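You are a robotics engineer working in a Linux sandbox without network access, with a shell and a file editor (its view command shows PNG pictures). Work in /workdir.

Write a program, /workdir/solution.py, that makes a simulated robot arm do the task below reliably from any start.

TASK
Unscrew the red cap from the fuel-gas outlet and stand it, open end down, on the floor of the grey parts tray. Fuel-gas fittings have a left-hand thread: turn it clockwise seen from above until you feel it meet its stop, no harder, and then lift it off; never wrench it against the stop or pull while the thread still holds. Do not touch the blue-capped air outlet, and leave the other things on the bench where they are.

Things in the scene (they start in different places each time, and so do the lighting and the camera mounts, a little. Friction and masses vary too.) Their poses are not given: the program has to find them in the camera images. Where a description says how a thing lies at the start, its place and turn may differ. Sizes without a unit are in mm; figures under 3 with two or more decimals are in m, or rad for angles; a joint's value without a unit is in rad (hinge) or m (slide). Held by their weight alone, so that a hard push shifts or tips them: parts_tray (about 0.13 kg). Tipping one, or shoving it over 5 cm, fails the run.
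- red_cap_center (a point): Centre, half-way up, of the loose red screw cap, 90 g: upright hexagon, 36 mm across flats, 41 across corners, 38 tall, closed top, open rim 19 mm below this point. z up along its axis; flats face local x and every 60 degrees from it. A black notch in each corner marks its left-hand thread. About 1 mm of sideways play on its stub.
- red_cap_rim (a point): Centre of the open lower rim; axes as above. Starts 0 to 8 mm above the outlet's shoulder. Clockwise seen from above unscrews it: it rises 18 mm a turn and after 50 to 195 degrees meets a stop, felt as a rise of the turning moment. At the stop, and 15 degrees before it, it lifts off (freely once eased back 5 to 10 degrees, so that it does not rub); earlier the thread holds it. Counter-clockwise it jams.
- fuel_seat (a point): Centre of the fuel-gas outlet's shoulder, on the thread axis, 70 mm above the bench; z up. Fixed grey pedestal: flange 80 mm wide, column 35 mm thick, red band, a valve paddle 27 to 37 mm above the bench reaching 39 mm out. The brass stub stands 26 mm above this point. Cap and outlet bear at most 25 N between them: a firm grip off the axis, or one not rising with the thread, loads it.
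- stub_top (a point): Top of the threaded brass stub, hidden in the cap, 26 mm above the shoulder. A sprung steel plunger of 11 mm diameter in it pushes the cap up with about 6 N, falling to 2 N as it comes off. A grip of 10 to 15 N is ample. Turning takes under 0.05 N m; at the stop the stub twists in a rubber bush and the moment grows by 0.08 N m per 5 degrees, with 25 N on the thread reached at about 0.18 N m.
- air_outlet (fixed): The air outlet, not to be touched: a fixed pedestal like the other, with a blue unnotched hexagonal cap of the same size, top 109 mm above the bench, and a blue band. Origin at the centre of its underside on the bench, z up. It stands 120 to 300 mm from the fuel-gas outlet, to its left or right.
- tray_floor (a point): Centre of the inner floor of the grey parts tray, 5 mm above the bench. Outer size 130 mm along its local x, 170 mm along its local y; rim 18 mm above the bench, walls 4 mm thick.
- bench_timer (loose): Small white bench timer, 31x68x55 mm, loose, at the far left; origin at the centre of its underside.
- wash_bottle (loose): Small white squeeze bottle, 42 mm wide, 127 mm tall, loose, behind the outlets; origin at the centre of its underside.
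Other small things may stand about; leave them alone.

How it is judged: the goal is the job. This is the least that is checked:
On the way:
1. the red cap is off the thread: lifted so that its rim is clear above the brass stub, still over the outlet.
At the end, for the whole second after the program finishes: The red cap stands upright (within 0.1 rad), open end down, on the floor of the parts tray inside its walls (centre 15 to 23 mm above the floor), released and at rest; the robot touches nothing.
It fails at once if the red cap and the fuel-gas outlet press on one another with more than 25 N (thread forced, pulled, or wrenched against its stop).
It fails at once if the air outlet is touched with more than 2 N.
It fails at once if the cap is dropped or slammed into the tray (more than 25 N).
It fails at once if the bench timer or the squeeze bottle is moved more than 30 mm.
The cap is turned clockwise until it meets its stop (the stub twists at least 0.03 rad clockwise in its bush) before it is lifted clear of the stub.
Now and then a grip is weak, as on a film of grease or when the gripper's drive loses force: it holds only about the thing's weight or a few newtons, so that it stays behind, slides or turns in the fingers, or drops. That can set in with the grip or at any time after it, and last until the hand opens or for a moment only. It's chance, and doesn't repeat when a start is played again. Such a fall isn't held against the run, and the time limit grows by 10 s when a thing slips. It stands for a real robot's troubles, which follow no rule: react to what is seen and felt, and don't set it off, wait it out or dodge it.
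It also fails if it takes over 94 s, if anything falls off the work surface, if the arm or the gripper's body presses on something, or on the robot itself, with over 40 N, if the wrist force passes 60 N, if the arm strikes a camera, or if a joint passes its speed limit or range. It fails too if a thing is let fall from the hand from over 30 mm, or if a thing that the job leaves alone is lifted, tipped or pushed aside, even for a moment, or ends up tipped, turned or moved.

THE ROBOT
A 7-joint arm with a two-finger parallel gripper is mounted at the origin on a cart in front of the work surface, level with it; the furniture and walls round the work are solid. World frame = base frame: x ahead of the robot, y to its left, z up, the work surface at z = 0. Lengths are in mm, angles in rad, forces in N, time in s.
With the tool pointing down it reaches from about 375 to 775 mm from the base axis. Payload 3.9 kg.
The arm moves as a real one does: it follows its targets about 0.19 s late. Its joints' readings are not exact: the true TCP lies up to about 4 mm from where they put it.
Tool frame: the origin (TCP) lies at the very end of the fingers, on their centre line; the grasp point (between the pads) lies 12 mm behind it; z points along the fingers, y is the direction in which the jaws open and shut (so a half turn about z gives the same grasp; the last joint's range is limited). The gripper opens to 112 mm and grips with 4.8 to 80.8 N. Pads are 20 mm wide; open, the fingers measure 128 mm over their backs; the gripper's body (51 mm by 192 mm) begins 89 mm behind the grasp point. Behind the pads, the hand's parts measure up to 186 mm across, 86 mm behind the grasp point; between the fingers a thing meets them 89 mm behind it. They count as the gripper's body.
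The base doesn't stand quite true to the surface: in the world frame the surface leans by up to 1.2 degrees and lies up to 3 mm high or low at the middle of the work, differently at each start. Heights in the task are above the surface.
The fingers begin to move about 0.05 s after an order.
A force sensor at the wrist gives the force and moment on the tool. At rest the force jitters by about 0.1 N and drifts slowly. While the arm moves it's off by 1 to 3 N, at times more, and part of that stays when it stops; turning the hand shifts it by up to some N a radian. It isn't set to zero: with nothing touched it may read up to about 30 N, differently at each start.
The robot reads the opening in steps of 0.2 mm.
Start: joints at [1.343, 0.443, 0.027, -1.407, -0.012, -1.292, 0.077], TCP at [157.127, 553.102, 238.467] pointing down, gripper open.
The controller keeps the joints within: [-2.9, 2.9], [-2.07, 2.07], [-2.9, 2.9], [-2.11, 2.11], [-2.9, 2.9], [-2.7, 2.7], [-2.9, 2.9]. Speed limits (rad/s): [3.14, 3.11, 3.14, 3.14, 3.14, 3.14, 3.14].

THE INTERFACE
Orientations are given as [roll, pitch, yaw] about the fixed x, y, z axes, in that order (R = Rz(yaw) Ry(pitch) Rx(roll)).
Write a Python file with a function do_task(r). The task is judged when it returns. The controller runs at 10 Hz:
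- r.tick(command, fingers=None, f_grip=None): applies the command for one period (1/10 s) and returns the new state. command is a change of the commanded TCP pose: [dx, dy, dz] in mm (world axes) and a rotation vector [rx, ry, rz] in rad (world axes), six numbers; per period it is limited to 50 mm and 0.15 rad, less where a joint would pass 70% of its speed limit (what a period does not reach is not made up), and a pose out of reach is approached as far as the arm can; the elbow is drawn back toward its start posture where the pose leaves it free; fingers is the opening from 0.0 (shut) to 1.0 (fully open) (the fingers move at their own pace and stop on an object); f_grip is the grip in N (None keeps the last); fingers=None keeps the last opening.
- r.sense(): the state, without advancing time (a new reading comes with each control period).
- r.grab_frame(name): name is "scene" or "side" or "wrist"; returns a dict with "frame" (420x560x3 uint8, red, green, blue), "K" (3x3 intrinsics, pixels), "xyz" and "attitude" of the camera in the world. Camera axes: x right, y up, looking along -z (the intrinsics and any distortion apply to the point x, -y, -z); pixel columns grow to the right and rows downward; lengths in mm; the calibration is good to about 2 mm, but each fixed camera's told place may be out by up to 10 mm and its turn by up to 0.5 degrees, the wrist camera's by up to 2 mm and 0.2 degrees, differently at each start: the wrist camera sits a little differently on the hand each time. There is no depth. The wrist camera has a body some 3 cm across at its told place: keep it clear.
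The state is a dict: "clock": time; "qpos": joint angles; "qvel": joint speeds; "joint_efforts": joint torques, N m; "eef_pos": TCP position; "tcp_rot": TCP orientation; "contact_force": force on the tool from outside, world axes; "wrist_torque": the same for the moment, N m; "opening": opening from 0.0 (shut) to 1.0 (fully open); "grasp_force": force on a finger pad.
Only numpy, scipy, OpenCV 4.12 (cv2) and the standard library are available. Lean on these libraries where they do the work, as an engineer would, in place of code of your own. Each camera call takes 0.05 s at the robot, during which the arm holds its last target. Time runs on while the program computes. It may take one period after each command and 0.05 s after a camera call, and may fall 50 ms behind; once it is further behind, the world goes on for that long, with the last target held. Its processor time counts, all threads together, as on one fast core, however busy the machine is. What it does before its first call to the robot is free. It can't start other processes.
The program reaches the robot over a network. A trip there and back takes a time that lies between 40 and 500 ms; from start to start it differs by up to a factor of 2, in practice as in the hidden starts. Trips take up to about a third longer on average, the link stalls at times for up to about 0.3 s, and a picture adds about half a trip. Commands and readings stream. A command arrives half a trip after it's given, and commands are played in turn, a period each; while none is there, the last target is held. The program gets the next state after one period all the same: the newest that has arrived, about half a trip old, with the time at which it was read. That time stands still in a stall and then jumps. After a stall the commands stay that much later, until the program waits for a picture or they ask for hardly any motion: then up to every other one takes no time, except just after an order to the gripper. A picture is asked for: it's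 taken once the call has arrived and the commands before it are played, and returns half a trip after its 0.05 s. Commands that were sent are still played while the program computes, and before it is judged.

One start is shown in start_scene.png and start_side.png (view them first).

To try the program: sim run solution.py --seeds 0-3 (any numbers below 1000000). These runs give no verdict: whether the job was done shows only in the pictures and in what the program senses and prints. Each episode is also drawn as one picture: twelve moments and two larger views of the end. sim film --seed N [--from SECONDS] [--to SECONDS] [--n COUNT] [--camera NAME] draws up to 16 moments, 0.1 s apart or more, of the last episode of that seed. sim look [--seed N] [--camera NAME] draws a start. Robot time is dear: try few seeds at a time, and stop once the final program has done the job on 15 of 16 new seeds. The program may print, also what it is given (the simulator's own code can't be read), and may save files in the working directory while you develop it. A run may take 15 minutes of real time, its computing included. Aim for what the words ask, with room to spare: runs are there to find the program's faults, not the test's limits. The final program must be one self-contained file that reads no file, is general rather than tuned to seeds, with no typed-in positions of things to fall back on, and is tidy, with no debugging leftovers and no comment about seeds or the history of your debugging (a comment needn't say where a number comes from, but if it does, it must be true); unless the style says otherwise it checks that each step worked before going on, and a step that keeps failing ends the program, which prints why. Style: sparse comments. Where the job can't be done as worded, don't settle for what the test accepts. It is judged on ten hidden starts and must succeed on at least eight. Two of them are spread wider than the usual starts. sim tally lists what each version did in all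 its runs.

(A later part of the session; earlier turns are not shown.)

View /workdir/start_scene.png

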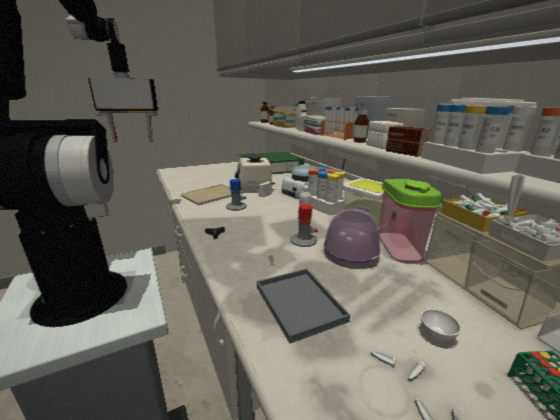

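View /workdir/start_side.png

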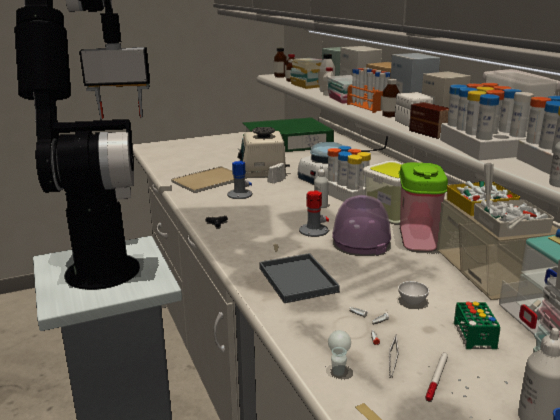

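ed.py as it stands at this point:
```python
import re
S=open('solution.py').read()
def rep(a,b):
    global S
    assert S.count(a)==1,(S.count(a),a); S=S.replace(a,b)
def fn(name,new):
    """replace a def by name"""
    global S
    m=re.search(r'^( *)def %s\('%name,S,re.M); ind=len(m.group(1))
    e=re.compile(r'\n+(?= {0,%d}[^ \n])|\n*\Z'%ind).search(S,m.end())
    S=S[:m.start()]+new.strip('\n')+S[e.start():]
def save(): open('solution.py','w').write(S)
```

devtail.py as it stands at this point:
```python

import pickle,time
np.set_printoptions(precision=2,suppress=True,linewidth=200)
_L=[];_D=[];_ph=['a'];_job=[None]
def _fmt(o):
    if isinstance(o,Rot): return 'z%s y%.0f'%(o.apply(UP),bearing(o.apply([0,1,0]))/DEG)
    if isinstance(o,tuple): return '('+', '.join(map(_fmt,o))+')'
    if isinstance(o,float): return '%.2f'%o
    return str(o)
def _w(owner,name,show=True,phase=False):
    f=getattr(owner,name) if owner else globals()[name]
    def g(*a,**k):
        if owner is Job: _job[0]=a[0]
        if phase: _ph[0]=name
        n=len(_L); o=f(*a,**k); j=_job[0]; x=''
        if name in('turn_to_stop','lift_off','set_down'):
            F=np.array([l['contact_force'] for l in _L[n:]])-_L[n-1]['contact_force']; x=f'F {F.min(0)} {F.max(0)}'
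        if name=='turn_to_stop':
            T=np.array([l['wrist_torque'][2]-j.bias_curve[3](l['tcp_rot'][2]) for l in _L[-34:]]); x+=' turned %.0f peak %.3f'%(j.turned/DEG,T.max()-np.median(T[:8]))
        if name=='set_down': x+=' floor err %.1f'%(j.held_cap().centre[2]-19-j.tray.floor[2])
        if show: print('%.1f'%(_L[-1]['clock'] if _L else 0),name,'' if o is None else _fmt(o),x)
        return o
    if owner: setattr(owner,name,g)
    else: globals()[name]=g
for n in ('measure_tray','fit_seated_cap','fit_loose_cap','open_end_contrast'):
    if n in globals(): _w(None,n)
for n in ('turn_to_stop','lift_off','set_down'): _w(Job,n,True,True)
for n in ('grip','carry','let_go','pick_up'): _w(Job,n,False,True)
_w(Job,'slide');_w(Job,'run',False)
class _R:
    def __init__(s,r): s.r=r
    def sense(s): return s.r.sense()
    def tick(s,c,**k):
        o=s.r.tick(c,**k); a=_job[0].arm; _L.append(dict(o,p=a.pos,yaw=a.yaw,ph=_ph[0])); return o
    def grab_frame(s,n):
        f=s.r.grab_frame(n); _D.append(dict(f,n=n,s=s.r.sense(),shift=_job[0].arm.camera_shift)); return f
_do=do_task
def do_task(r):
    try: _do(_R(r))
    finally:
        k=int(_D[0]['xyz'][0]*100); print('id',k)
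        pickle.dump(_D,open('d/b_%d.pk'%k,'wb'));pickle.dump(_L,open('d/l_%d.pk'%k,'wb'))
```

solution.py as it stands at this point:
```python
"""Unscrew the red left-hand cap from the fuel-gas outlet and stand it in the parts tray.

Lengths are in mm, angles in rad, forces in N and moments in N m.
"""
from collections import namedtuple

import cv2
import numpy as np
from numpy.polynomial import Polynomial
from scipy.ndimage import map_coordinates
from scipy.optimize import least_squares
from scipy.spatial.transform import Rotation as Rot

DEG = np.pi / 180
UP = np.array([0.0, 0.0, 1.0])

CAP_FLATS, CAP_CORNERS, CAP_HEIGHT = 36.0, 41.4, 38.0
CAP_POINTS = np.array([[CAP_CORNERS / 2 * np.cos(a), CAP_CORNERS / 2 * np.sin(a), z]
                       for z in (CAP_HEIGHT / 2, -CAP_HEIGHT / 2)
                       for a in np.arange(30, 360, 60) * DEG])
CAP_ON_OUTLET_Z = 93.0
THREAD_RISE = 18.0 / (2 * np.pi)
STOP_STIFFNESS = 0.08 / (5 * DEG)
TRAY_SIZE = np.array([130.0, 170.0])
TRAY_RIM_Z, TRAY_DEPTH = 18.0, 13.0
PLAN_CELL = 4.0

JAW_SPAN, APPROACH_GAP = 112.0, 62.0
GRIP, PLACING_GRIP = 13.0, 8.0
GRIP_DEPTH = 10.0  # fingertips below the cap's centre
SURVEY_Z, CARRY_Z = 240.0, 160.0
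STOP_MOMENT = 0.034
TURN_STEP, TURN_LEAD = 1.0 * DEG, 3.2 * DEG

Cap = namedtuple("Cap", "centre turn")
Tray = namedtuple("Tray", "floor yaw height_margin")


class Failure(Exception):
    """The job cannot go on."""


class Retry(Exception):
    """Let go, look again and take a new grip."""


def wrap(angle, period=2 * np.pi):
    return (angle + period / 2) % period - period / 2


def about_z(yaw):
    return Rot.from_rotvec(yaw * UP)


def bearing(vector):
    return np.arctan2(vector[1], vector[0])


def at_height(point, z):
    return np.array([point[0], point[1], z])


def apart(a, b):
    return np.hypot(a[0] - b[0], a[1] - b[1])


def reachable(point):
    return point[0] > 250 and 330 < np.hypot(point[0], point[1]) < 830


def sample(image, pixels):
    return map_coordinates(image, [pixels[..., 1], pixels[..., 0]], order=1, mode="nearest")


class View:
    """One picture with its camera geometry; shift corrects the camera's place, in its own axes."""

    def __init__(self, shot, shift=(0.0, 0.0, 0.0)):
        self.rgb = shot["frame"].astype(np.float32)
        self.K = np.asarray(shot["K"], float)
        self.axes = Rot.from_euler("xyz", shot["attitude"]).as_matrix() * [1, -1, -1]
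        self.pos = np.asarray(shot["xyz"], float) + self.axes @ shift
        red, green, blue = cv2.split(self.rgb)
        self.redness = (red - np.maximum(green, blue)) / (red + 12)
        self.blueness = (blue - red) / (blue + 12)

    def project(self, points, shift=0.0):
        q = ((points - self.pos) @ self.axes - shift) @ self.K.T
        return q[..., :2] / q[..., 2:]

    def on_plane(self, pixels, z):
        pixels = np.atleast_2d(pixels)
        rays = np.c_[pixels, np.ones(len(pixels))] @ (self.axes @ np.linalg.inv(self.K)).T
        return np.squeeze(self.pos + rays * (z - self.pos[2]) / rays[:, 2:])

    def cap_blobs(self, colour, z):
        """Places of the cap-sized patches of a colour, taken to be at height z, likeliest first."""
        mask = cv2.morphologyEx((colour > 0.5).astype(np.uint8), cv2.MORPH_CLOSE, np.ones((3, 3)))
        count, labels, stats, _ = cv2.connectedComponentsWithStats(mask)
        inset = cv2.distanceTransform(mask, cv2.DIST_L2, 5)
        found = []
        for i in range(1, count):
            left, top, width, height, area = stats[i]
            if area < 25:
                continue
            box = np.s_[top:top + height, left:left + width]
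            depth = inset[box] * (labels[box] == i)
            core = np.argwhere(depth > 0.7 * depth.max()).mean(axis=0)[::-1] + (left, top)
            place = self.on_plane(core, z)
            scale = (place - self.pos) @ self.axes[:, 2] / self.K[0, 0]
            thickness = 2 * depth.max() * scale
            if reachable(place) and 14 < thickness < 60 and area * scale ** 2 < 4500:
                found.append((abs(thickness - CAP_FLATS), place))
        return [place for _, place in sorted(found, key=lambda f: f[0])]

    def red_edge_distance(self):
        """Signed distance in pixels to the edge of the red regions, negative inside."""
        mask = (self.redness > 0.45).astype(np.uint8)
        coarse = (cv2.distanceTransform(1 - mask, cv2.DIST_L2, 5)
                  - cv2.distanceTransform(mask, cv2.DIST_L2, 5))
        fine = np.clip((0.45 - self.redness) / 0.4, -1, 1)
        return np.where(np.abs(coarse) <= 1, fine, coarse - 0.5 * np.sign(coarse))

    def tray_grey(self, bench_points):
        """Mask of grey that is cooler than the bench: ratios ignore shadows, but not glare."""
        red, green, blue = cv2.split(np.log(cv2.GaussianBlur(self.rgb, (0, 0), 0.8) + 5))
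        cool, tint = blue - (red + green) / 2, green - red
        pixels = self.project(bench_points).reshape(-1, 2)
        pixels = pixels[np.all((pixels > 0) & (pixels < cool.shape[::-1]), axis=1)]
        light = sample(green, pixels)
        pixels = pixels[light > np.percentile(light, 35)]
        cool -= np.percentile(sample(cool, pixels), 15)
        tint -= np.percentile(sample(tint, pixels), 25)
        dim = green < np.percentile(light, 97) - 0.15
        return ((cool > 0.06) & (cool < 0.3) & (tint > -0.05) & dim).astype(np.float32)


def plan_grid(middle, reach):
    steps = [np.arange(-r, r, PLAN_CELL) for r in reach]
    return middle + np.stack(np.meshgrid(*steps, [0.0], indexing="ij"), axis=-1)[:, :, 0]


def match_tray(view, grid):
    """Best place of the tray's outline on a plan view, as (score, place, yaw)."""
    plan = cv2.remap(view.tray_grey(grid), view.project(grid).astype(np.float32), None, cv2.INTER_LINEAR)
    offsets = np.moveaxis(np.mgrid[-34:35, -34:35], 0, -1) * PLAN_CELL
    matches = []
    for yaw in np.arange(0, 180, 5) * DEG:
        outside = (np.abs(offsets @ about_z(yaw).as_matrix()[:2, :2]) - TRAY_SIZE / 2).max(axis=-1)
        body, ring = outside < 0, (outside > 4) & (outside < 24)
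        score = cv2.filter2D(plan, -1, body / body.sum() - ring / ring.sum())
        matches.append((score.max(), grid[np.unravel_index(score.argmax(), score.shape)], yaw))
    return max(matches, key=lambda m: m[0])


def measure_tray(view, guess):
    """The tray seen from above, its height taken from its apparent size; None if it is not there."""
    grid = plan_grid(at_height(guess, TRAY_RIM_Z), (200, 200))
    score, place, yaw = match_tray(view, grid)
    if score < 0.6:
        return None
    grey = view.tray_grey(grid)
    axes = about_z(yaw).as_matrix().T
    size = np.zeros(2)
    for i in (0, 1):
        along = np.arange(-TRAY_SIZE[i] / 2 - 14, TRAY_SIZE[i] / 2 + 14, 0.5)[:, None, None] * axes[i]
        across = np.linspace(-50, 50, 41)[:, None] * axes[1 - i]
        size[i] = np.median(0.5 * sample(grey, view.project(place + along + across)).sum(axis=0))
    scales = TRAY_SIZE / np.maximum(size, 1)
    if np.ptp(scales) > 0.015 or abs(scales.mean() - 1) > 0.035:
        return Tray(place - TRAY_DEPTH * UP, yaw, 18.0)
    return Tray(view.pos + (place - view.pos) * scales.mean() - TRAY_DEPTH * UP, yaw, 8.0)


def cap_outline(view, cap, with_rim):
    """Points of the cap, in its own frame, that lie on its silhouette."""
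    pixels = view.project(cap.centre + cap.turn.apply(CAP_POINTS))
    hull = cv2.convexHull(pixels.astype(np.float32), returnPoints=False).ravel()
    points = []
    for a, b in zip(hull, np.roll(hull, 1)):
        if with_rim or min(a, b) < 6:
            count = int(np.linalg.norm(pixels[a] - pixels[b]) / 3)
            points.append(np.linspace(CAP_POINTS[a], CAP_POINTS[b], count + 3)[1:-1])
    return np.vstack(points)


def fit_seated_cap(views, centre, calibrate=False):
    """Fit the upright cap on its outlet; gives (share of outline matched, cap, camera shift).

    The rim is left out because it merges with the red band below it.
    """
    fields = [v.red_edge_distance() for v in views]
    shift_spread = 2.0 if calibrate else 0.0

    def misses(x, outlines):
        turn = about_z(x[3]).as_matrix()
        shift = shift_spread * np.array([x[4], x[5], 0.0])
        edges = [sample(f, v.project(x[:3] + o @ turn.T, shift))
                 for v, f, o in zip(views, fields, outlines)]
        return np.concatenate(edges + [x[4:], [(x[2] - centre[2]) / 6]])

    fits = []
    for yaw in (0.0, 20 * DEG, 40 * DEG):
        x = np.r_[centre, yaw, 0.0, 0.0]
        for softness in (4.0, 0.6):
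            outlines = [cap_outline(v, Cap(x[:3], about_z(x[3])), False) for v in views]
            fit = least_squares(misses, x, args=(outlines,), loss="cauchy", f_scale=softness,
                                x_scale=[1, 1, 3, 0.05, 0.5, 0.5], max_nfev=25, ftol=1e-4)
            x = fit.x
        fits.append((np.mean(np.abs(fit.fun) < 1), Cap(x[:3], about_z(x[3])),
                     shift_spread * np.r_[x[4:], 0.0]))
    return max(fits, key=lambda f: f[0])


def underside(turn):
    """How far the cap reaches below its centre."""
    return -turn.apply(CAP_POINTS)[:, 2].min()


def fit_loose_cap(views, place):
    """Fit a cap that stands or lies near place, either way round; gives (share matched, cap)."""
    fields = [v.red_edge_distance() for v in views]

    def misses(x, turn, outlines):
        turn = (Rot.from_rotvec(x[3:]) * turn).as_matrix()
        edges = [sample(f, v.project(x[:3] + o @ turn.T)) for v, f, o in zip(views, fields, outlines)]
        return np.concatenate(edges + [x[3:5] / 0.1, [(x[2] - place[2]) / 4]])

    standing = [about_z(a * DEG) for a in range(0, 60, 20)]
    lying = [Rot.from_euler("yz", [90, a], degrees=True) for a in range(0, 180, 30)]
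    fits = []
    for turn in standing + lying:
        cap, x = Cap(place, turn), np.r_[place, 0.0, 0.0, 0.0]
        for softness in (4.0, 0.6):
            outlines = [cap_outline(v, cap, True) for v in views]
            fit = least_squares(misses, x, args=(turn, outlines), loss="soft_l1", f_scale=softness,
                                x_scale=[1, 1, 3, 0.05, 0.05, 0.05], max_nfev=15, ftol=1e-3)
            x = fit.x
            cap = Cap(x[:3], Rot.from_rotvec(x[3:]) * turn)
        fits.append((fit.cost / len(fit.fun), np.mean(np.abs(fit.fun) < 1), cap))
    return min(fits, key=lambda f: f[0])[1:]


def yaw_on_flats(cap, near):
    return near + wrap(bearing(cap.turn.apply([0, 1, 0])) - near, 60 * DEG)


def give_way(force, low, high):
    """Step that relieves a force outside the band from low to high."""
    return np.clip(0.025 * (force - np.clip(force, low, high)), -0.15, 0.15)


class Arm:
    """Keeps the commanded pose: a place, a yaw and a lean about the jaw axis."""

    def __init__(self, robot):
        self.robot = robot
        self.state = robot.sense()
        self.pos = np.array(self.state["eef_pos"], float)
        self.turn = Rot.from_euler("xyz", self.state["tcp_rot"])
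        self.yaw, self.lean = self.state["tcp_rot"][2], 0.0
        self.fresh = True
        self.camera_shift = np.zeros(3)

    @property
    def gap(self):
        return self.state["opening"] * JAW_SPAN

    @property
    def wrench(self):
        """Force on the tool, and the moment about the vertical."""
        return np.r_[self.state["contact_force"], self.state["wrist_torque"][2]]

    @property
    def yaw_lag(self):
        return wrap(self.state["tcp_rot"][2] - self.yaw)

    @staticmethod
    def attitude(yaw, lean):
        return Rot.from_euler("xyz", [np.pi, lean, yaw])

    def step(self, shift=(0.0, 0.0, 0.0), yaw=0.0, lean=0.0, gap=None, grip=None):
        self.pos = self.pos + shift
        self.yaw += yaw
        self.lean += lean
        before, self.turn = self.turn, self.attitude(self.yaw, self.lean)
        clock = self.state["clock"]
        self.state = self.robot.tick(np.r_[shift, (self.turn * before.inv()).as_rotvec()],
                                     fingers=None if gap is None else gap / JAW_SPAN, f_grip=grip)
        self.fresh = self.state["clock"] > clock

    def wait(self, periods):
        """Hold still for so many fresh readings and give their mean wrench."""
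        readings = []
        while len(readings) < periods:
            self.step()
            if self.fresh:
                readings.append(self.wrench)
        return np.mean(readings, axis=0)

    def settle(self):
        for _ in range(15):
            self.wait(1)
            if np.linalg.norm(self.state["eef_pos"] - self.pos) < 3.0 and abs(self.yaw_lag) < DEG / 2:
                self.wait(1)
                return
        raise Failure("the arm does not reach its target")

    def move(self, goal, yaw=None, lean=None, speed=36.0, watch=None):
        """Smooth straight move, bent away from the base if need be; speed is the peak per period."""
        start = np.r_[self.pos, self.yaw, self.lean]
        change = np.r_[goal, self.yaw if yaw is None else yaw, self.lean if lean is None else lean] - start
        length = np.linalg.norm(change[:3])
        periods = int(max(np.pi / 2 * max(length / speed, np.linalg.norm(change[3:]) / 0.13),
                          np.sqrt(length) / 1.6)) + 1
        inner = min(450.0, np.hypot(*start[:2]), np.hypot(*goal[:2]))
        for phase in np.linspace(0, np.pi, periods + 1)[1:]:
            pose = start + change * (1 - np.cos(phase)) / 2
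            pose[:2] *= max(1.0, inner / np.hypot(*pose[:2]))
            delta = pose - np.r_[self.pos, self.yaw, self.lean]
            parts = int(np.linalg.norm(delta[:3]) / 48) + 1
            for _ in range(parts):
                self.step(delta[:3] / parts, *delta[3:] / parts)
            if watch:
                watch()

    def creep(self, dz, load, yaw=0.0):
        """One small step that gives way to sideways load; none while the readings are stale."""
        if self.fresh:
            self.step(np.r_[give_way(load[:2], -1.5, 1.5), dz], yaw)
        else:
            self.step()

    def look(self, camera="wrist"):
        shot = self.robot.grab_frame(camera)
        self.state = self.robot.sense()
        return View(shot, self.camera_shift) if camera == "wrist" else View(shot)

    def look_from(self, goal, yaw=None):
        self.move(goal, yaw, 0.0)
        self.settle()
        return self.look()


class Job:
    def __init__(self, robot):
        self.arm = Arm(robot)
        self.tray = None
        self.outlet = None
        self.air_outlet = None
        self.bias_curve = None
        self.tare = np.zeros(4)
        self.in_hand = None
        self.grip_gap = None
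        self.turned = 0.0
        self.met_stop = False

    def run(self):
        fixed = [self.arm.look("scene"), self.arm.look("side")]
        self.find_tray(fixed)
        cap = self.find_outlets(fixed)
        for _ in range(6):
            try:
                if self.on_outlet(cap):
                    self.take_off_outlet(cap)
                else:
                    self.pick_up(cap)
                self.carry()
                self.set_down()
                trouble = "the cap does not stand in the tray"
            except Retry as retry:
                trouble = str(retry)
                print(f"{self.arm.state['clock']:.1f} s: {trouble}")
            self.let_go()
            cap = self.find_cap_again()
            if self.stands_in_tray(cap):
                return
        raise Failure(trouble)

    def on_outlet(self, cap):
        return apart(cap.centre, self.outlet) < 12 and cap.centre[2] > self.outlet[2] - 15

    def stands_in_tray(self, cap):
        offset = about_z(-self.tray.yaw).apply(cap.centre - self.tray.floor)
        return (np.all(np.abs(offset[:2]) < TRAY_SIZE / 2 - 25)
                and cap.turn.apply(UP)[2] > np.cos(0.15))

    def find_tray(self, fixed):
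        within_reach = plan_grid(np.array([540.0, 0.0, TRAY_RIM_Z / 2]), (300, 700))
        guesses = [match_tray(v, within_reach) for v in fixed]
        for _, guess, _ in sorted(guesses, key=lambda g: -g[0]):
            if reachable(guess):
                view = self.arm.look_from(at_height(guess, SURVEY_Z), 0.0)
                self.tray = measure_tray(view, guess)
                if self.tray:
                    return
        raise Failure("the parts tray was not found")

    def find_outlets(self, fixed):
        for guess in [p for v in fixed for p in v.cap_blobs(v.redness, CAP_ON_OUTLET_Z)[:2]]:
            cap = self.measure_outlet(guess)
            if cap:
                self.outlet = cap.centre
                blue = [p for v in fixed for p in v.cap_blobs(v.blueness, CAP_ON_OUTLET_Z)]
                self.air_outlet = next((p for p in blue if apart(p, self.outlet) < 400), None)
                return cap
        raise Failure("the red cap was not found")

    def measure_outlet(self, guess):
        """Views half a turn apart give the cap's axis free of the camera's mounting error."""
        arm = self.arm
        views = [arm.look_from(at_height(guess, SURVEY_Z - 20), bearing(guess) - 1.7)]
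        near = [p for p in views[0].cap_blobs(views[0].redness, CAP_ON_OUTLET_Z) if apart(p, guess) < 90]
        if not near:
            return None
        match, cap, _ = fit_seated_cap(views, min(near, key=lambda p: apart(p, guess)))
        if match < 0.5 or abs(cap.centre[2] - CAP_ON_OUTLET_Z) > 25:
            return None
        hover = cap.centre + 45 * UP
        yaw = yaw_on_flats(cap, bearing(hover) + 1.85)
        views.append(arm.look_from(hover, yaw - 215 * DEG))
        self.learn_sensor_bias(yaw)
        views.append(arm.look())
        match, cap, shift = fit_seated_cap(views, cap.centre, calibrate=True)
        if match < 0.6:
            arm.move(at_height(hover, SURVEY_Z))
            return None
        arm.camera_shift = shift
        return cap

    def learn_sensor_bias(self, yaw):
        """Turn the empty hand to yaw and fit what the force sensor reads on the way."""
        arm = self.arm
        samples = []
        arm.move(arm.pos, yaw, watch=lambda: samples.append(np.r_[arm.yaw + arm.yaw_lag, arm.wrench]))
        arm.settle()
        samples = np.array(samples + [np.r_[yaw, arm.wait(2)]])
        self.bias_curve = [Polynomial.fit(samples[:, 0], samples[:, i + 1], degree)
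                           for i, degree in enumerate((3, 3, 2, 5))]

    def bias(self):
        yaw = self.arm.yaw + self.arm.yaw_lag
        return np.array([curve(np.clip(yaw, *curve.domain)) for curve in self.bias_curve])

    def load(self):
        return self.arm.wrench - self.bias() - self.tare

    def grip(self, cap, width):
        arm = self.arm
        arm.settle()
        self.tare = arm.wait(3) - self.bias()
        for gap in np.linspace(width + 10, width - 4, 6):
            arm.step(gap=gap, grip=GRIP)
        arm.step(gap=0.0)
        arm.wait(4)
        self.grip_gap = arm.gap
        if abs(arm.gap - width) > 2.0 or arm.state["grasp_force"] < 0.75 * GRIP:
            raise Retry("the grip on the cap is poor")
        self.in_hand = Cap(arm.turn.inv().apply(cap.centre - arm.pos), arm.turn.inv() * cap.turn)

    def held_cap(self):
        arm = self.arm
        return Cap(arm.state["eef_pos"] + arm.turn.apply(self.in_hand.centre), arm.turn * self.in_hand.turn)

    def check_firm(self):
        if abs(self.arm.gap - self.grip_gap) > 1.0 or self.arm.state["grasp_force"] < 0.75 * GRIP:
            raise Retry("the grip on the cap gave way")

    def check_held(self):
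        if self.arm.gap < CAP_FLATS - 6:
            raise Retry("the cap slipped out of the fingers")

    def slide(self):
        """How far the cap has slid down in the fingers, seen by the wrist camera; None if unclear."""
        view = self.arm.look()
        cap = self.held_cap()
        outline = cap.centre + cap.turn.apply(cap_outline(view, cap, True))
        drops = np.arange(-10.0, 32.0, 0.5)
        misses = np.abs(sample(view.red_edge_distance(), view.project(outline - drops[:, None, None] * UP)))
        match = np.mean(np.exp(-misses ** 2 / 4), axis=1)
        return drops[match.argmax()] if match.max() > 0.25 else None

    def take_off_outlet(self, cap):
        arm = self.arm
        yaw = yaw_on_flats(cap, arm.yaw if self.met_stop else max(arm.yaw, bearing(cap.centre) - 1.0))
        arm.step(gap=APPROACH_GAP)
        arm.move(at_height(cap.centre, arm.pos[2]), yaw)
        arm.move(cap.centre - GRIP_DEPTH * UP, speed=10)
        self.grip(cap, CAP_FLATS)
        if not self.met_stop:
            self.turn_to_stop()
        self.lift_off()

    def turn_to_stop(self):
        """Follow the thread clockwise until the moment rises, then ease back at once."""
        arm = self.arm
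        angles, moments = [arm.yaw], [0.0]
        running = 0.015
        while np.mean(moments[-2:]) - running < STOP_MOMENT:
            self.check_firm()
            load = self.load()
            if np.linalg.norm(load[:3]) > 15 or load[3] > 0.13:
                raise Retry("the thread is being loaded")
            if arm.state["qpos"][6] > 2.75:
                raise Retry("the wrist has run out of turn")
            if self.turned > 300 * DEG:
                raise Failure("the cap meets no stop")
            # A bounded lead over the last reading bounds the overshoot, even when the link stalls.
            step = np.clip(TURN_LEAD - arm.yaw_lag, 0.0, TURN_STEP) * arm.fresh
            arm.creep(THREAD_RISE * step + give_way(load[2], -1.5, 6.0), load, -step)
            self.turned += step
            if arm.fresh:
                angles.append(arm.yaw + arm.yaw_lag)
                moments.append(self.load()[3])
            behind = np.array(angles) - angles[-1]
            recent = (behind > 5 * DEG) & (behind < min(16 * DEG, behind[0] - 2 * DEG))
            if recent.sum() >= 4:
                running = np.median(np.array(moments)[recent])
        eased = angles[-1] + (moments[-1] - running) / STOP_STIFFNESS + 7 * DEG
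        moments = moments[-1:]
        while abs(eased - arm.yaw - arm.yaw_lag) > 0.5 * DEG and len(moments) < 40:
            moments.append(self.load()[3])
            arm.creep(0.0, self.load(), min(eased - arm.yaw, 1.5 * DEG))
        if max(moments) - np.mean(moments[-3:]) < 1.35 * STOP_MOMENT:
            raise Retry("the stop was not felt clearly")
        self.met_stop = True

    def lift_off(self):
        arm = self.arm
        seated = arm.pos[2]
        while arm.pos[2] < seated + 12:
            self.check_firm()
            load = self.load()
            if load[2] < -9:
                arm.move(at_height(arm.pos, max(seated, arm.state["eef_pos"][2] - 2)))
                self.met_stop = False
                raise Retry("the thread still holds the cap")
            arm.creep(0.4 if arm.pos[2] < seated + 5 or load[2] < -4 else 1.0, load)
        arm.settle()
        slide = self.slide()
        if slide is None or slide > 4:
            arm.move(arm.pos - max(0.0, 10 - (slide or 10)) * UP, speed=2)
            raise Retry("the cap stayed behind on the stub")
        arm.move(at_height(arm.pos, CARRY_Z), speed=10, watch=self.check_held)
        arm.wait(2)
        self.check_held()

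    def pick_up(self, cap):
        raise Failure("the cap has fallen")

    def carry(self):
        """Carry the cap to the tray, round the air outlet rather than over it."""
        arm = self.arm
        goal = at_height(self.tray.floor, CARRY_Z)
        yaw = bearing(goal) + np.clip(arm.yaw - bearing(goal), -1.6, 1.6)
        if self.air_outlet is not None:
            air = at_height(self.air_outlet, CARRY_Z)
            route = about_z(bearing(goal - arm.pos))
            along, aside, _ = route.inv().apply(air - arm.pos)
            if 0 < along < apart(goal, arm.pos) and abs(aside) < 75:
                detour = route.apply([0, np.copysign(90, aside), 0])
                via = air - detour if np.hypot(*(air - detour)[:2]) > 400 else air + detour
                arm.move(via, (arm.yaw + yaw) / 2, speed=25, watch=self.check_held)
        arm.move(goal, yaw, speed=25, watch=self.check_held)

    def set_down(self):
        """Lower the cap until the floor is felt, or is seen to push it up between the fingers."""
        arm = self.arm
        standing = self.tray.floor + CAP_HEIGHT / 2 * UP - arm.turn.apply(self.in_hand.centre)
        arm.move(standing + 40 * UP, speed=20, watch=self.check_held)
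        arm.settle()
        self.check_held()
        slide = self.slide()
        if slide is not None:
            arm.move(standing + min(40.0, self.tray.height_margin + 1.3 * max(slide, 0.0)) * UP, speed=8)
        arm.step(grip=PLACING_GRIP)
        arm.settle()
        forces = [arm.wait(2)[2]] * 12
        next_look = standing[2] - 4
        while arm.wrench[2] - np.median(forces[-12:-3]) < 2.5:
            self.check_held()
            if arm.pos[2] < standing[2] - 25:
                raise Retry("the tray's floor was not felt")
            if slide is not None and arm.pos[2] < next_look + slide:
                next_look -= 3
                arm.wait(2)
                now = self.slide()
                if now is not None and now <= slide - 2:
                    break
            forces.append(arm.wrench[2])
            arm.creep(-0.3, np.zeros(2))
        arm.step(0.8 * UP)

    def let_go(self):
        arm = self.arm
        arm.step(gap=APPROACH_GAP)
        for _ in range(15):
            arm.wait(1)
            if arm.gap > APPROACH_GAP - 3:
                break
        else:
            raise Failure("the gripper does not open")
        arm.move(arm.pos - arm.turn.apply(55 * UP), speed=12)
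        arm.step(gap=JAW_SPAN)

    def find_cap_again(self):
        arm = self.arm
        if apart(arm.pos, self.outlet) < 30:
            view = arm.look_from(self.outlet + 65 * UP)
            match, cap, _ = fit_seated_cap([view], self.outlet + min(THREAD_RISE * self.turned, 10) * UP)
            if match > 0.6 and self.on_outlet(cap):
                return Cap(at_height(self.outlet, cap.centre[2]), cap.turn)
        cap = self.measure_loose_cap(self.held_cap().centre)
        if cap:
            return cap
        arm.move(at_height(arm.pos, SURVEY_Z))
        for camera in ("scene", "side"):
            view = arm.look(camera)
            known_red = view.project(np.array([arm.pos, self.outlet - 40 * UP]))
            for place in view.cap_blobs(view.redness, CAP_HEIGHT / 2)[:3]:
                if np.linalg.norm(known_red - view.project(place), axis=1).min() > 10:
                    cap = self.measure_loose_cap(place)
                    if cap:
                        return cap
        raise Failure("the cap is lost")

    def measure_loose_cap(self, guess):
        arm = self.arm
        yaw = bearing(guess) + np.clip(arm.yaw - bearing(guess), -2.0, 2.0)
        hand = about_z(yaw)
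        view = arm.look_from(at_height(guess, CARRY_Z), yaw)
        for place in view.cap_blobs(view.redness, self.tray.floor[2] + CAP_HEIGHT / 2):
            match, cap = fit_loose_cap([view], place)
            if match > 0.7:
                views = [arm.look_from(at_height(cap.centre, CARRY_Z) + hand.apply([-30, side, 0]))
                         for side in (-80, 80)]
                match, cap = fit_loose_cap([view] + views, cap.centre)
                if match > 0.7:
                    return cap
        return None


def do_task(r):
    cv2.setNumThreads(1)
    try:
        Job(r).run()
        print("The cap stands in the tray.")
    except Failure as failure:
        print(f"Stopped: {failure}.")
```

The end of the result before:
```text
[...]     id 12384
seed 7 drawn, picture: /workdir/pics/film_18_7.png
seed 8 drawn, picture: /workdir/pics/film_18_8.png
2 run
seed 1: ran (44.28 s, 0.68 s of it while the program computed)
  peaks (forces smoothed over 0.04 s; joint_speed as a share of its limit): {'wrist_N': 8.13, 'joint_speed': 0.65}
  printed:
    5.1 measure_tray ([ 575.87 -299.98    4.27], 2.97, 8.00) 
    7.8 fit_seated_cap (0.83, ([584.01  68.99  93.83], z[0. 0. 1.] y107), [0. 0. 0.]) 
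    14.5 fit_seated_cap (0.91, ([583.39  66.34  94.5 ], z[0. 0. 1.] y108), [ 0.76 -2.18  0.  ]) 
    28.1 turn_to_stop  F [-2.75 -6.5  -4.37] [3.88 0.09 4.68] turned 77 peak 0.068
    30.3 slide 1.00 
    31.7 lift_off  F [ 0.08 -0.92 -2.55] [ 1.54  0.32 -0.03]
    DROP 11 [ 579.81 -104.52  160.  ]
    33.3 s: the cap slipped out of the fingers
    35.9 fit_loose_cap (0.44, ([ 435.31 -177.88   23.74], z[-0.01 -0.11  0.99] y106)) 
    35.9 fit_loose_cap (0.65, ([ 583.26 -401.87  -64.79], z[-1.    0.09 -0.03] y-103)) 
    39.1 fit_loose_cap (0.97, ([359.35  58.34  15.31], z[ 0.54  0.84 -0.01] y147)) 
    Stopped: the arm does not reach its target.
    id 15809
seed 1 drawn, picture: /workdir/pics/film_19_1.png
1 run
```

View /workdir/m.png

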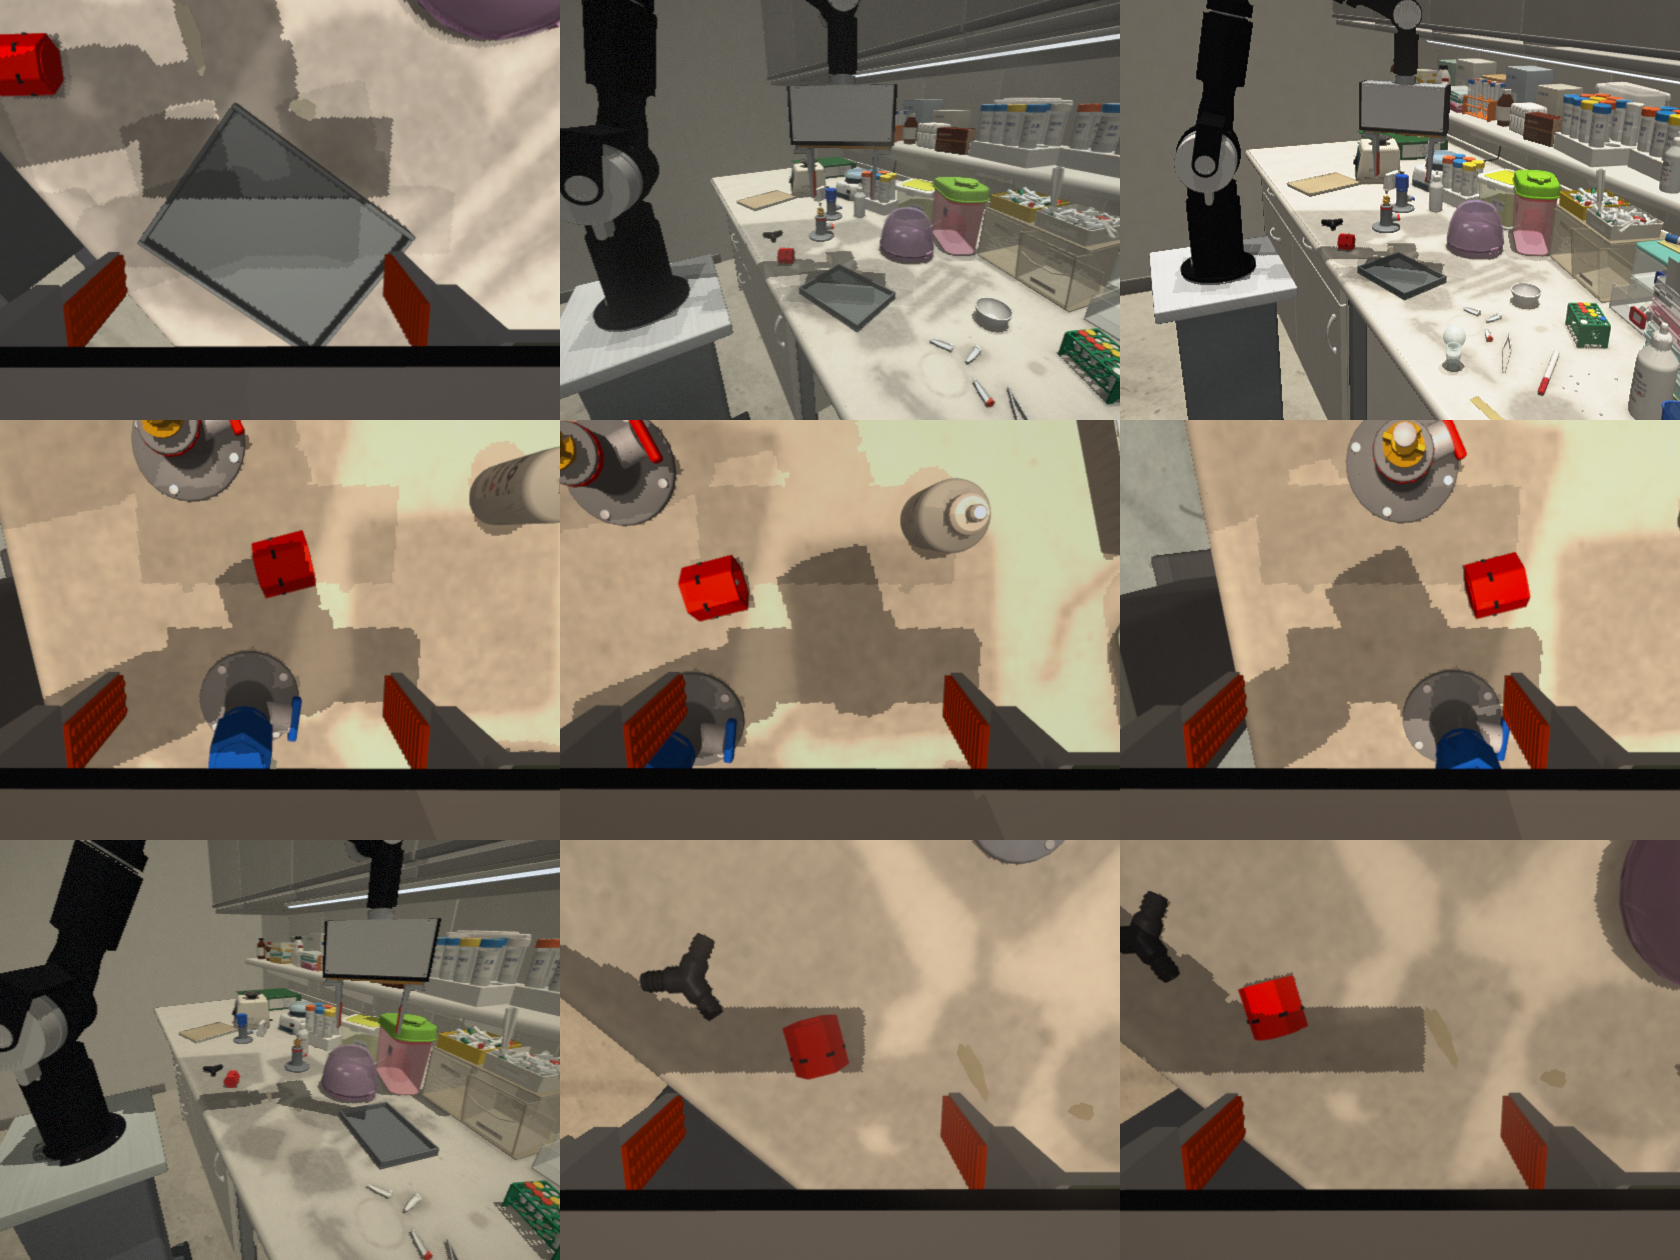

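```bash
cd /workdir; cat > t4.py <<'E'
from solution import *
import pickle
np.set_printoptions(precision=2,suppress=True,linewidth=250)
def prof(V,cap):
    zs=np.arange(-14,14.1,1); P=[]
    for v in V:
        for c in CAP_POINTS[:6]*[1,1,0]:
            n=cap.turn.apply(c)/20.7; d=v.pos-cap.centre-cap.turn.apply(c); d/=np.linalg.norm(d)
            if n@d>0.15:
                r=sample(v.rgb[...,0],v.project(cap.centre+cap.turn.apply(c+zs[:,None]*UP))); P.append(r/np.median(r))
    print(len(P),zs[np.mean(P,0).argmin()],np.mean(P,0))
for k in (12384,13302,12572):
    D=pickle.load(open(f'd/b_{k}.pk','rb')); V=[View(f,D[-1]['shift']) for f in D]
    m,cap,_=fit_seated_cap(V[4:6],D[5]['s']['eef_pos']-45*UP); prof(V[4:6],cap)
    if k==12384: m,cap=fit_loose_cap(V[-3:],np.array([460,132,19.])); print(cap.turn.apply(UP)); prof(V[-3:],cap)
    else:
        m,cap=fit_loose_cap(V[-1:],at_height(D[-1]['s']['eef_pos'],22)); print(m,cap.turn.apply(UP)); prof(V[-1:],cap)
L=pickle.load(open('d/l_15809.pk','rb')); print(L[-1]['eef_pos'],L[-1]['qpos'],L[-1]['tcp_rot'])
L=pickle.load(open('d/l_12572.pk','rb')); l=min(L,key=lambda l:l['eef_pos'][2]);print(l['eef_pos'],l['qpos'])
D=pickle.load(open('d/b_11477.pk','rb'))
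for f in D[-2:]: v=View(f); print(v.on_plane([226,255] if f['n']=='scene' else [226,241],19))
E
python3 t4.py
```

```text
2 6.0 [1.01 1.01 1.02 1.01 1.01 1.01 1.01 1.01 1.01 1.   1.   1.01 1.01 1.   0.98 0.94 0.85 0.76 0.64 0.49 0.46 0.56 0.66 0.79 0.9  0.96 0.99 1.   1.01]
[ 0.99  0.15 -0.  ]
7 -5.0 [1.   1.01 1.   1.   1.   1.   1.   0.95 0.56 0.28 0.37 0.79 0.99 1.   1.   1.01 1.   1.   1.   1.   1.   1.01 1.01 1.   1.   0.99 1.   0.99 0.98]
3 3.0 [1.   1.   1.01 1.01 1.01 1.01 1.01 1.02 1.02 1.02 1.01 1.   0.99 0.96 0.9  0.82 0.75 0.69 0.7  0.74 0.8  0.89 0.95 0.98 1.   1.01 1.01 1.02 1.03]
0.9620253164556962 [ 0.01 -0.01  1.  ]
1 4.0 [1.03 1.03 1.03 1.03 1.03 1.04 1.04 1.05 1.03 1.01 1.   0.98 0.95 0.91 0.87 0.84 0.81 0.78 0.76 0.76 0.82 0.89 0.95 0.99 1.   1.02 1.03 1.04 1.04]
3 6.0 [0.97 0.99 1.   1.01 1.02 1.03 1.04 1.05 1.06 1.05 1.05 1.05 1.04 1.03 1.   0.97 0.89 0.81 0.7  0.61 0.55 0.62 0.7  0.83 0.92 0.98 0.99 1.01 1.02]
0.9878048780487805 [ 0.02 -0.01  1.  ]
1 7.0 [0.99 1.01 1.02 1.03 1.04 1.04 1.04 1.04 1.05 1.05 1.05 1.04 1.04 1.03 1.   0.97 0.95 0.89 0.8  0.7  0.6  0.56 0.63 0.71 0.78 0.84 0.89 0.94 1.  ]
[294.32  86.83 160.73] [ 1.15  0.15 -0.75 -2.11  0.13 -0.93 -0.43] [-3.14 -0.    0.75]
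[ 372.24 -223.6    11.98] [-0.34  0.53 -0.15 -2.03  0.14 -0.59 -0.37]
[317.77  -1.86  19.  ]
[312.84   5.27  19.  ]
```

```bash
cd /workdir; python3 -c "
import pickle,numpy as np,glob
L=sum([pickle.load(open(f,'rb'))[::5] for f in glob.glob('d/l_*')],[])
P=np.array([l['eef_pos'] for l in L]);q=np.array([l['qpos'][3] for l in L])
A=np.c_[-2*P[:,2],np.ones(len(q)),np.cos(q),np.sin(q)];x=np.linalg.lstsq(A,(P**2).sum(1))[0];print(x,np.std(A@x-(P**2).sum(1))/1000,[np.sqrt(x[1]+x[0]**2+x[2]*np.cos(a)-x[3]*np.sin(a)) for a in (2.11,2.03,.6)])"
cat > e3.py <<'E'
from ed import *
rep('STOP_MOMENT = 0.034','STOP_MOMENT = 0.039')
rep('1.35 * STOP_MOMENT','1.15 * STOP_MOMENT')
rep('from collections import namedtuple\n','from collections import namedtuple\nfrom itertools import product\n')
rep('330 < np.hypot','280 < np.hypot')
rep('''GRIP_DEPTH = 10.0  # fingertips below the cap's centre
''','''GRIP_DEPTH, LOOSE_GRIP_DEPTH = 10.0, 6.0  # fingertips past the cap's centre
# Fingers, body and camera, with room to spare, as (centre, half size) in the tool frame.
HAND_BOXES = [((0, 0, -50), (15, 45, 53)), ((0, 0, -150), (45, 116, 62)), ((70, 10, -190), (35, 35, 35))]
HAND_LENGTH, SHOULDER_Z, LEAST_WRIST_REACH = 350.0, 260.0, 435.0
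''')
rep('''height_margin")
''','''height_margin")
Grasp = namedtuple("Grasp", "yaw lean width place_yaw place_lean")
''')
rep('''def yaw_on_flats(''','''def notch_side(views, cap):
    """Positive if the corner notches, which lie nearer the closed top, are on the cap's +z half."""
    heights = np.arange(-9.0, 10.0)
    profiles = [np.ones(len(heights))]
    for view, corner in product(views, CAP_POINTS[:6] * [1, 1, 0]):
        outward = cap.turn.apply(corner)
        sight = view.pos - cap.centre - outward
        if outward @ sight > 0.15 * np.linalg.norm(outward) * np.linalg.norm(sight):
            edge = cap.centre + cap.turn.apply(corner + heights[:, None] * UP)
            red = sample(view.rgb[..., 0], view.project(edge))
            profiles.append(red / (np.median(red) + 1))
    return heights[np.mean(profiles, axis=0).argmin()]


def yaw_on_flats(''')
fn('settle','''
    def settle(self):
        """Wait for the arm to arrive, ordering again whatever the controller left out."""
        for _ in range(3):
            for _ in range(15):
                self.wait(1)
                turn = Rot.from_euler("xyz", self.state["tcp_rot"])
                if (np.linalg.norm(self.state["eef_pos"] - self.pos) < 3.0
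                        and (turn * self.turn.inv()).magnitude() < 0.7 * DEG):
                    self.wait(1)
                    return
            goal, self.pos, self.turn = self.pos, np.array(self.state["eef_pos"], float), turn
            self.move(goal)
        raise Failure("the arm does not reach its target")
''')
rep('''        self.move(goal, yaw, 0.0)
''','''        self.move(pushed_out(goal, 350.0), yaw, 0.0)
''')
rep('''def reachable(''','''def pushed_out(point, radius):
    """The point, moved away from the base axis if it is nearer than radius."""
    return at_height(point[:2] * max(1.0, radius / np.hypot(point[0], point[1])), point[2])


def reachable(''')
rep('pose[:2] *= max(1.0, inner / np.hypot(*pose[:2]))','pose[:3] = pushed_out(pose[:3], inner)')
fn('run','''
    def run(self):
        arm = self.arm
        fixed = [arm.look("scene"), arm.look("side")]
        self.find_tray(fixed)
        cap = self.find_outlets(fixed)
        for _ in range(7):
            placed = None
            try:
                if self.on_outlet(cap):
                    self.take_off_outlet(cap)
                    self.carry(easy_yaw(arm.yaw, self.tray.floor), 0.0)
                else:
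                    grasp = self.plan_grasp(cap)
                    self.pick_up(cap, grasp)
                    self.carry(grasp.place_yaw, grasp.place_lean)
                self.set_down()
                placed = self.held_cap()
                trouble = "the cap does not stand in the tray"
            except Retry as retry:
                trouble = str(retry)
                print(f"{arm.state['clock']:.1f} s: {trouble}")
            last_place = arm.pos
            self.let_go()
            cap = self.find_cap_again(last_place, placed)
            if self.stands_in_tray(cap):
                return
        raise Failure(trouble)
''')
rep('''def give_way(''','''def easy_yaw(yaw, place):
    """The nearest yaw that keeps the last joint well inside its range at this place."""
    return bearing(place) + np.clip(yaw - bearing(place), -1.9, 1.9)


def give_way(''')
fn('stands_in_tray','''
    def in_tray(self, point):
        offset = about_z(-self.tray.yaw).apply(point - self.tray.floor)
        return np.all(np.abs(offset[:2]) < TRAY_SIZE / 2 - 25)

    def stands_in_tray(self, cap):
        return self.in_tray(cap.centre) and cap.turn.apply(UP)[2] > np.cos(0.1)

    def spot(self):
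        """The middle of the tray's floor, or a little beyond it if that is too near the base."""
        return pushed_out(self.tray.floor, min(440.0, np.hypot(*self.tray.floor[:2]) + 30))
''')
fn('find_outlets','''
    def find_outlets(self, fixed):
        red = [p for v in fixed for p in v.cap_blobs(v.redness, CAP_ON_OUTLET_Z)[:2]]
        blue = [p for v in fixed for p in v.cap_blobs(v.blueness, CAP_ON_OUTLET_Z)[:1]]
        # The blue cap can hide the red one from the fixed cameras.
        hidden = [p + about_z(bearing(p - fixed[0].pos)).apply([150, 0, 0]) for p in blue[:1]]
        for guess in red + hidden:
            cap = self.measure_outlet(guess)
            if cap:
                self.outlet = cap.centre
                if self.air_outlet is None:
                    self.air_outlet = next((p for p in blue if apart(p, self.outlet) < 400), None)
                return cap
        raise Failure("the red cap was not found")
''')
rep('''        arm.camera_shift = shift
''','''        arm.camera_shift = shift
        self.note_air_outlet(views, cap.centre)
''')
rep('''    def learn_sensor_bias(''','''    def note_air_outlet(self, views, fuel_outlet):
        blue = [p for v in views for p in v.cap_blobs(v.blueness, CAP_ON_OUTLET_Z, 30)]
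        self.air_outlet = next((p for p in blue if apart(p, fuel_outlet) < 400), self.air_outlet)

    def learn_sensor_bias(''')
rep('def cap_blobs(self, colour, z):','def cap_blobs(self, colour, z, least_thickness=14):')
rep('and 14 < thickness','and least_thickness < thickness')
fn('pick_up','''
    def plan_grasp(self, cap):
        """The grasp and placing that bring a fallen cap nearest to standing in the tray.

        Leaning the hand one way to pick and the other way to place turns the cap a quarter turn.
        That is done only in the tray and with the hand on the side away from the outlets.
        """
        spot = self.spot() + CAP_HEIGHT / 2 * UP
        away = about_z(bearing(spot)).apply([0, np.sign(bearing(spot) - bearing(self.outlet)), 0])
        obstacles = self.obstacles()
        top = cap.turn.apply(UP)
        if abs(top[2]) > 0.7:
            holds = [(yaw_on_flats(cap, 0.0) + k * 60 * DEG, CAP_FLATS) for k in range(6)]
        else:
            holds = [(bearing(top) + k * 90 * DEG, (CAP_CORNERS, CAP_HEIGHT)[k % 2]) for k in range(4)]

        def fits(centre, yaw, lean):
            hand = Arm.attitude(yaw, lean * DEG)
            back = -hand.apply(UP)
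            wrist = centre + HAND_LENGTH * back
            local = hand.inv().apply(obstacles - centre + LOOSE_GRIP_DEPTH * back)
            return (abs(yaw - bearing(wrist)) < 2.4
                    and np.linalg.norm(wrist - SHOULDER_Z * UP) > LEAST_WRIST_REACH
                    and (abs(lean) <= 30 or self.in_tray(centre) and back @ away > 0.6)
                    and not any(np.all(np.abs(local - c) < half, axis=1).any() for c, half in HAND_BOXES))

        plans = []
        for (yaw, width), lean in product(holds, range(-45, 46, 15)):
            yaw = bearing(cap.centre) + wrap(yaw - bearing(cap.centre))
            if not fits(cap.centre, yaw, lean):
                continue
            top_in_hand = Arm.attitude(yaw, lean * DEG).inv().apply(top)
            place_lean = 0 if width == CAP_HEIGHT else -lean if abs(lean) == 45 else lean
            for place_yaw in bearing(spot) + np.arange(-135, 136, 15) * DEG:
                if fits(spot, place_yaw, place_lean):
                    hand = Arm.attitude(place_yaw, place_lean * DEG)
                    new_top = hand.apply(top_in_hand)
                    grasps_left = 0 if new_top[2] > 0.7 else 3 if new_top[2] < -0.7 else 2 - new_top @ away
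                    effort = ((abs(lean) + abs(place_lean)) / 20 + hand.apply(UP) @ away * 4
                              + abs(yaw - self.arm.yaw) / 2 + abs(place_yaw - yaw) / 4)
                    plans.append((30 * grasps_left + effort,
                                  Grasp(yaw, lean * DEG, width, place_yaw, place_lean * DEG)))
        if not plans:
            raise Failure("the cap lies where it cannot be gripped safely")
        return min(plans)[1]

    def obstacles(self):
        """Points on the tray's rim and round the two outlets."""
        corners = np.array([[1, 1, 1], [1, -1, 1], [-1, -1, 1], [-1, 1, 1]]) * np.r_[TRAY_SIZE / 2, TRAY_DEPTH]
        rim = np.linspace(corners, np.roll(corners, 1, axis=0), 20).reshape(-1, 3)
        pedestal = np.array([[radius * np.cos(a), radius * np.sin(a), z]
                             for radius, z in ((40, 10), (40, 37), (20, 70), (20, 109))
                             for a in np.arange(0, 360, 30) * DEG])
        outlets = [at_height(p, 0.0) + pedestal for p in (self.outlet, self.air_outlet) if p is not None]
        return np.vstack([self.tray.floor + about_z(self.tray.yaw).apply(rim)] + outlets)

    def pick_up(self, cap, grasp):
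        arm = self.arm
        back = -Arm.attitude(grasp.yaw, grasp.lean).apply(UP)
        clear = 60.0 if self.in_tray(cap.centre) else CARRY_Z - cap.centre[2]
        arm.move(cap.centre + back * clear / back[2], grasp.yaw, grasp.lean)
        arm.move(cap.centre + 30 * back, speed=15)
        arm.settle()
        unloaded = arm.wrench[:3]

        def check_free():
            if np.linalg.norm(arm.wrench[:3] - unloaded) > 7:
                arm.move(arm.pos + 15 * back)
                raise Retry("the fingers met something on the way to the cap")

        arm.move(cap.centre - LOOSE_GRIP_DEPTH * back, speed=4, watch=check_free)
        self.grip(cap, grasp.width)
        arm.move(arm.pos + back * clear / back[2], speed=15, watch=self.check_held)
''')
rep('def carry(self):','def carry(self, yaw, lean):')
rep('''        goal = at_height(self.tray.floor, CARRY_Z)
        yaw = bearing(goal) + np.clip(arm.yaw - bearing(goal), -1.6, 1.6)
''','''        goal = at_height(self.spot(), max(arm.pos[2], 100.0))
''')
rep('arm.move(goal, yaw, speed=25','arm.move(goal, yaw, lean, speed=25')
rep('''self.tray.floor + CAP_HEIGHT / 2 * UP - arm.turn''','''self.spot() + underside(self.held_cap().turn) * UP - arm.turn''')
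rep('''        arm.move(arm.pos - arm.turn.apply(55 * UP), speed=12)
        arm.step(gap=JAW_SPAN)
''','''        back = -arm.turn.apply(UP)
        clear = 60.0 if self.in_tray(arm.pos) else max(CARRY_Z - arm.pos[2], 0.0)
        arm.move(arm.pos + back * clear / back[2], speed=15)
''')
fn('find_cap_again','''
    def find_cap_again(self, last_place, placed):
        arm = self.arm
        if apart(last_place, self.outlet) < 60:
            view = arm.look_from(at_height(self.outlet, CARRY_Z))
            match, cap, _ = fit_seated_cap([view], self.outlet + min(THREAD_RISE * self.turned, 10) * UP)
            if match > 0.6 and self.on_outlet(cap):
                return Cap(at_height(self.outlet, cap.centre[2]), cap.turn)
        if self.in_tray(last_place):
            cap = self.measure_loose_cap(last_place, placed)
            if cap:
                return cap
        arm.wait(5)
        for camera in ("scene", "side"):
            view = arm.look(camera)
            pads_and_band = view.project(np.array([arm.pos + 20 * UP, self.outlet - 40 * UP]))
            for place in view.cap_blobs(view.redness, CAP_HEIGHT / 2, 22)[:2]:
                if np.linalg.norm(pads_and_band - view.project(place), axis=1).min() > 10:
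                    cap = self.measure_loose_cap(place, None)
                    if cap:
                        return cap
        for place in (last_place, self.outlet):
            cap = self.measure_loose_cap(place, None)
            if cap:
                return cap
        raise Failure("the cap is lost")
''')
fn('measure_loose_cap','''
    def measure_loose_cap(self, guess, placed):
        """The cap on the bench or in the tray near guess; one view does if it rests as it was placed."""
        arm = self.arm
        view = arm.look_from(at_height(guess, CARRY_Z), easy_yaw(arm.yaw, guess))
        fingertip_row = view.project(arm.pos)[1]
        for place in view.cap_blobs(view.redness, self.tray.floor[2] + CAP_FLATS / 2, 25):
            if view.project(place)[1] > fingertip_row:
                continue
            match, cap = fit_loose_cap([view], place)
            if match < 0.6:
                continue
            sense = cap.turn.apply(UP) @ placed.turn.apply(UP) if placed else 0.0
            if abs(sense) < 0.995:
                offsets = about_z(arm.yaw).apply([[0, -60, 0], [0, 60, 0]])
                views = [view] + [arm.look_from(at_height(cap.centre, CARRY_Z) + o) for o in offsets]
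                self.note_air_outlet(views, self.outlet)
                match, cap = fit_loose_cap(views, cap.centre)
                if match < 0.6:
                    continue
                sense = notch_side(views, cap)
            return cap if sense > 0 else Cap(cap.centre, cap.turn * Rot.from_euler("x", np.pi))
        return None
''')
save()
E
python3 e3.py; sed -i "s/'open_end_contrast'/'notch_side'/; s/^_w(Job,'slide');/_w(Job,'slide');_w(Job,'plan_grasp');/" devtail.py; cat solution.py devtail.py drop.py > devdrop.py; sim run devdrop.py --seeds 8
```

```text
[ 9.97339359e+01  3.06839737e+05  3.66554525e+05 -5.90507035e+04] 10.992008243661974 [np.float64(423.37997722596765), np.float64(455.24762957897127), np.float64(807.873526388389)]
seed 8: ran (81.29 s, 0.81 s of it while the program computed)
  peaks (forces smoothed over 0.04 s; joint_speed as a share of its limit): {'wrist_N': 9.96, 'joint_speed': 0.66}
  printed:
    4.9 measure_tray ([ 472.36 -244.05    6.87], 2.97, 8.00) 
    7.9 fit_seated_cap (1.00, ([402.83 225.19  97.04], z[0. 0. 1.] y77), [0. 0. 0.]) 
    14.5 fit_seated_cap (0.97, ([403.72 223.52  96.16], z[0. 0. 1.] y137), [-0.1  -1.98  0.  ]) 
    27.2 turn_to_stop  F [-1.33 -4.17 -3.85] [2.68 1.82 5.01] turned 57 peak 0.071
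    29.4 slide 0.50 
    30.9 lift_off  F [-0.26 -1.28 -2.56] [1.3  0.43 0.02]
    DROP 6 [412.57 179.69 160.  ]
    32.0 s: the cap slipped out of the fingers
    34.3 fit_loose_cap (0.97, ([388.79 125.82  14.01], z[0.46 0.89 0.01] y153)) 
    36.7 fit_loose_cap (0.90, ([389.14 126.86  17.89], z[ 0.46  0.89 -0.02] y153)) 
    36.7 notch_side 5.00 
    36.7 plan_grasp (1.10, 0.26, 41.40, -2.05, 0.26) 
    49.2 slide -1.00 
    55.1 set_down  F [-0.84 -1.33  0.09] [ 1.29  0.23 10.97] floor err -3.1
    57.4 fit_loose_cap (0.99, ([ 473.5  -243.25   19.31], z[ 0.46  0.89 -0.01] y153)) 
    57.4 plan_grasp (-2.05, 0.79, 41.40, 1.09, -0.79) 
    69.0 slide 2.50 
    74.8 slide 2.50 
    76.2 slide 3.00 
    76.9 set_down  F [-2.11 -0.97 -2.11] [0.51 0.43 6.48] floor err -3.9
    79.7 fit_loose_cap (1.00, ([ 470.49 -246.21   22.93], z[0.01 0.01 1.  ] y93)) 
    The cap stands in the tray.
    id 12384
seed 8 drawn, picture: /workdir/pics/film_20_8.png
1 run
```

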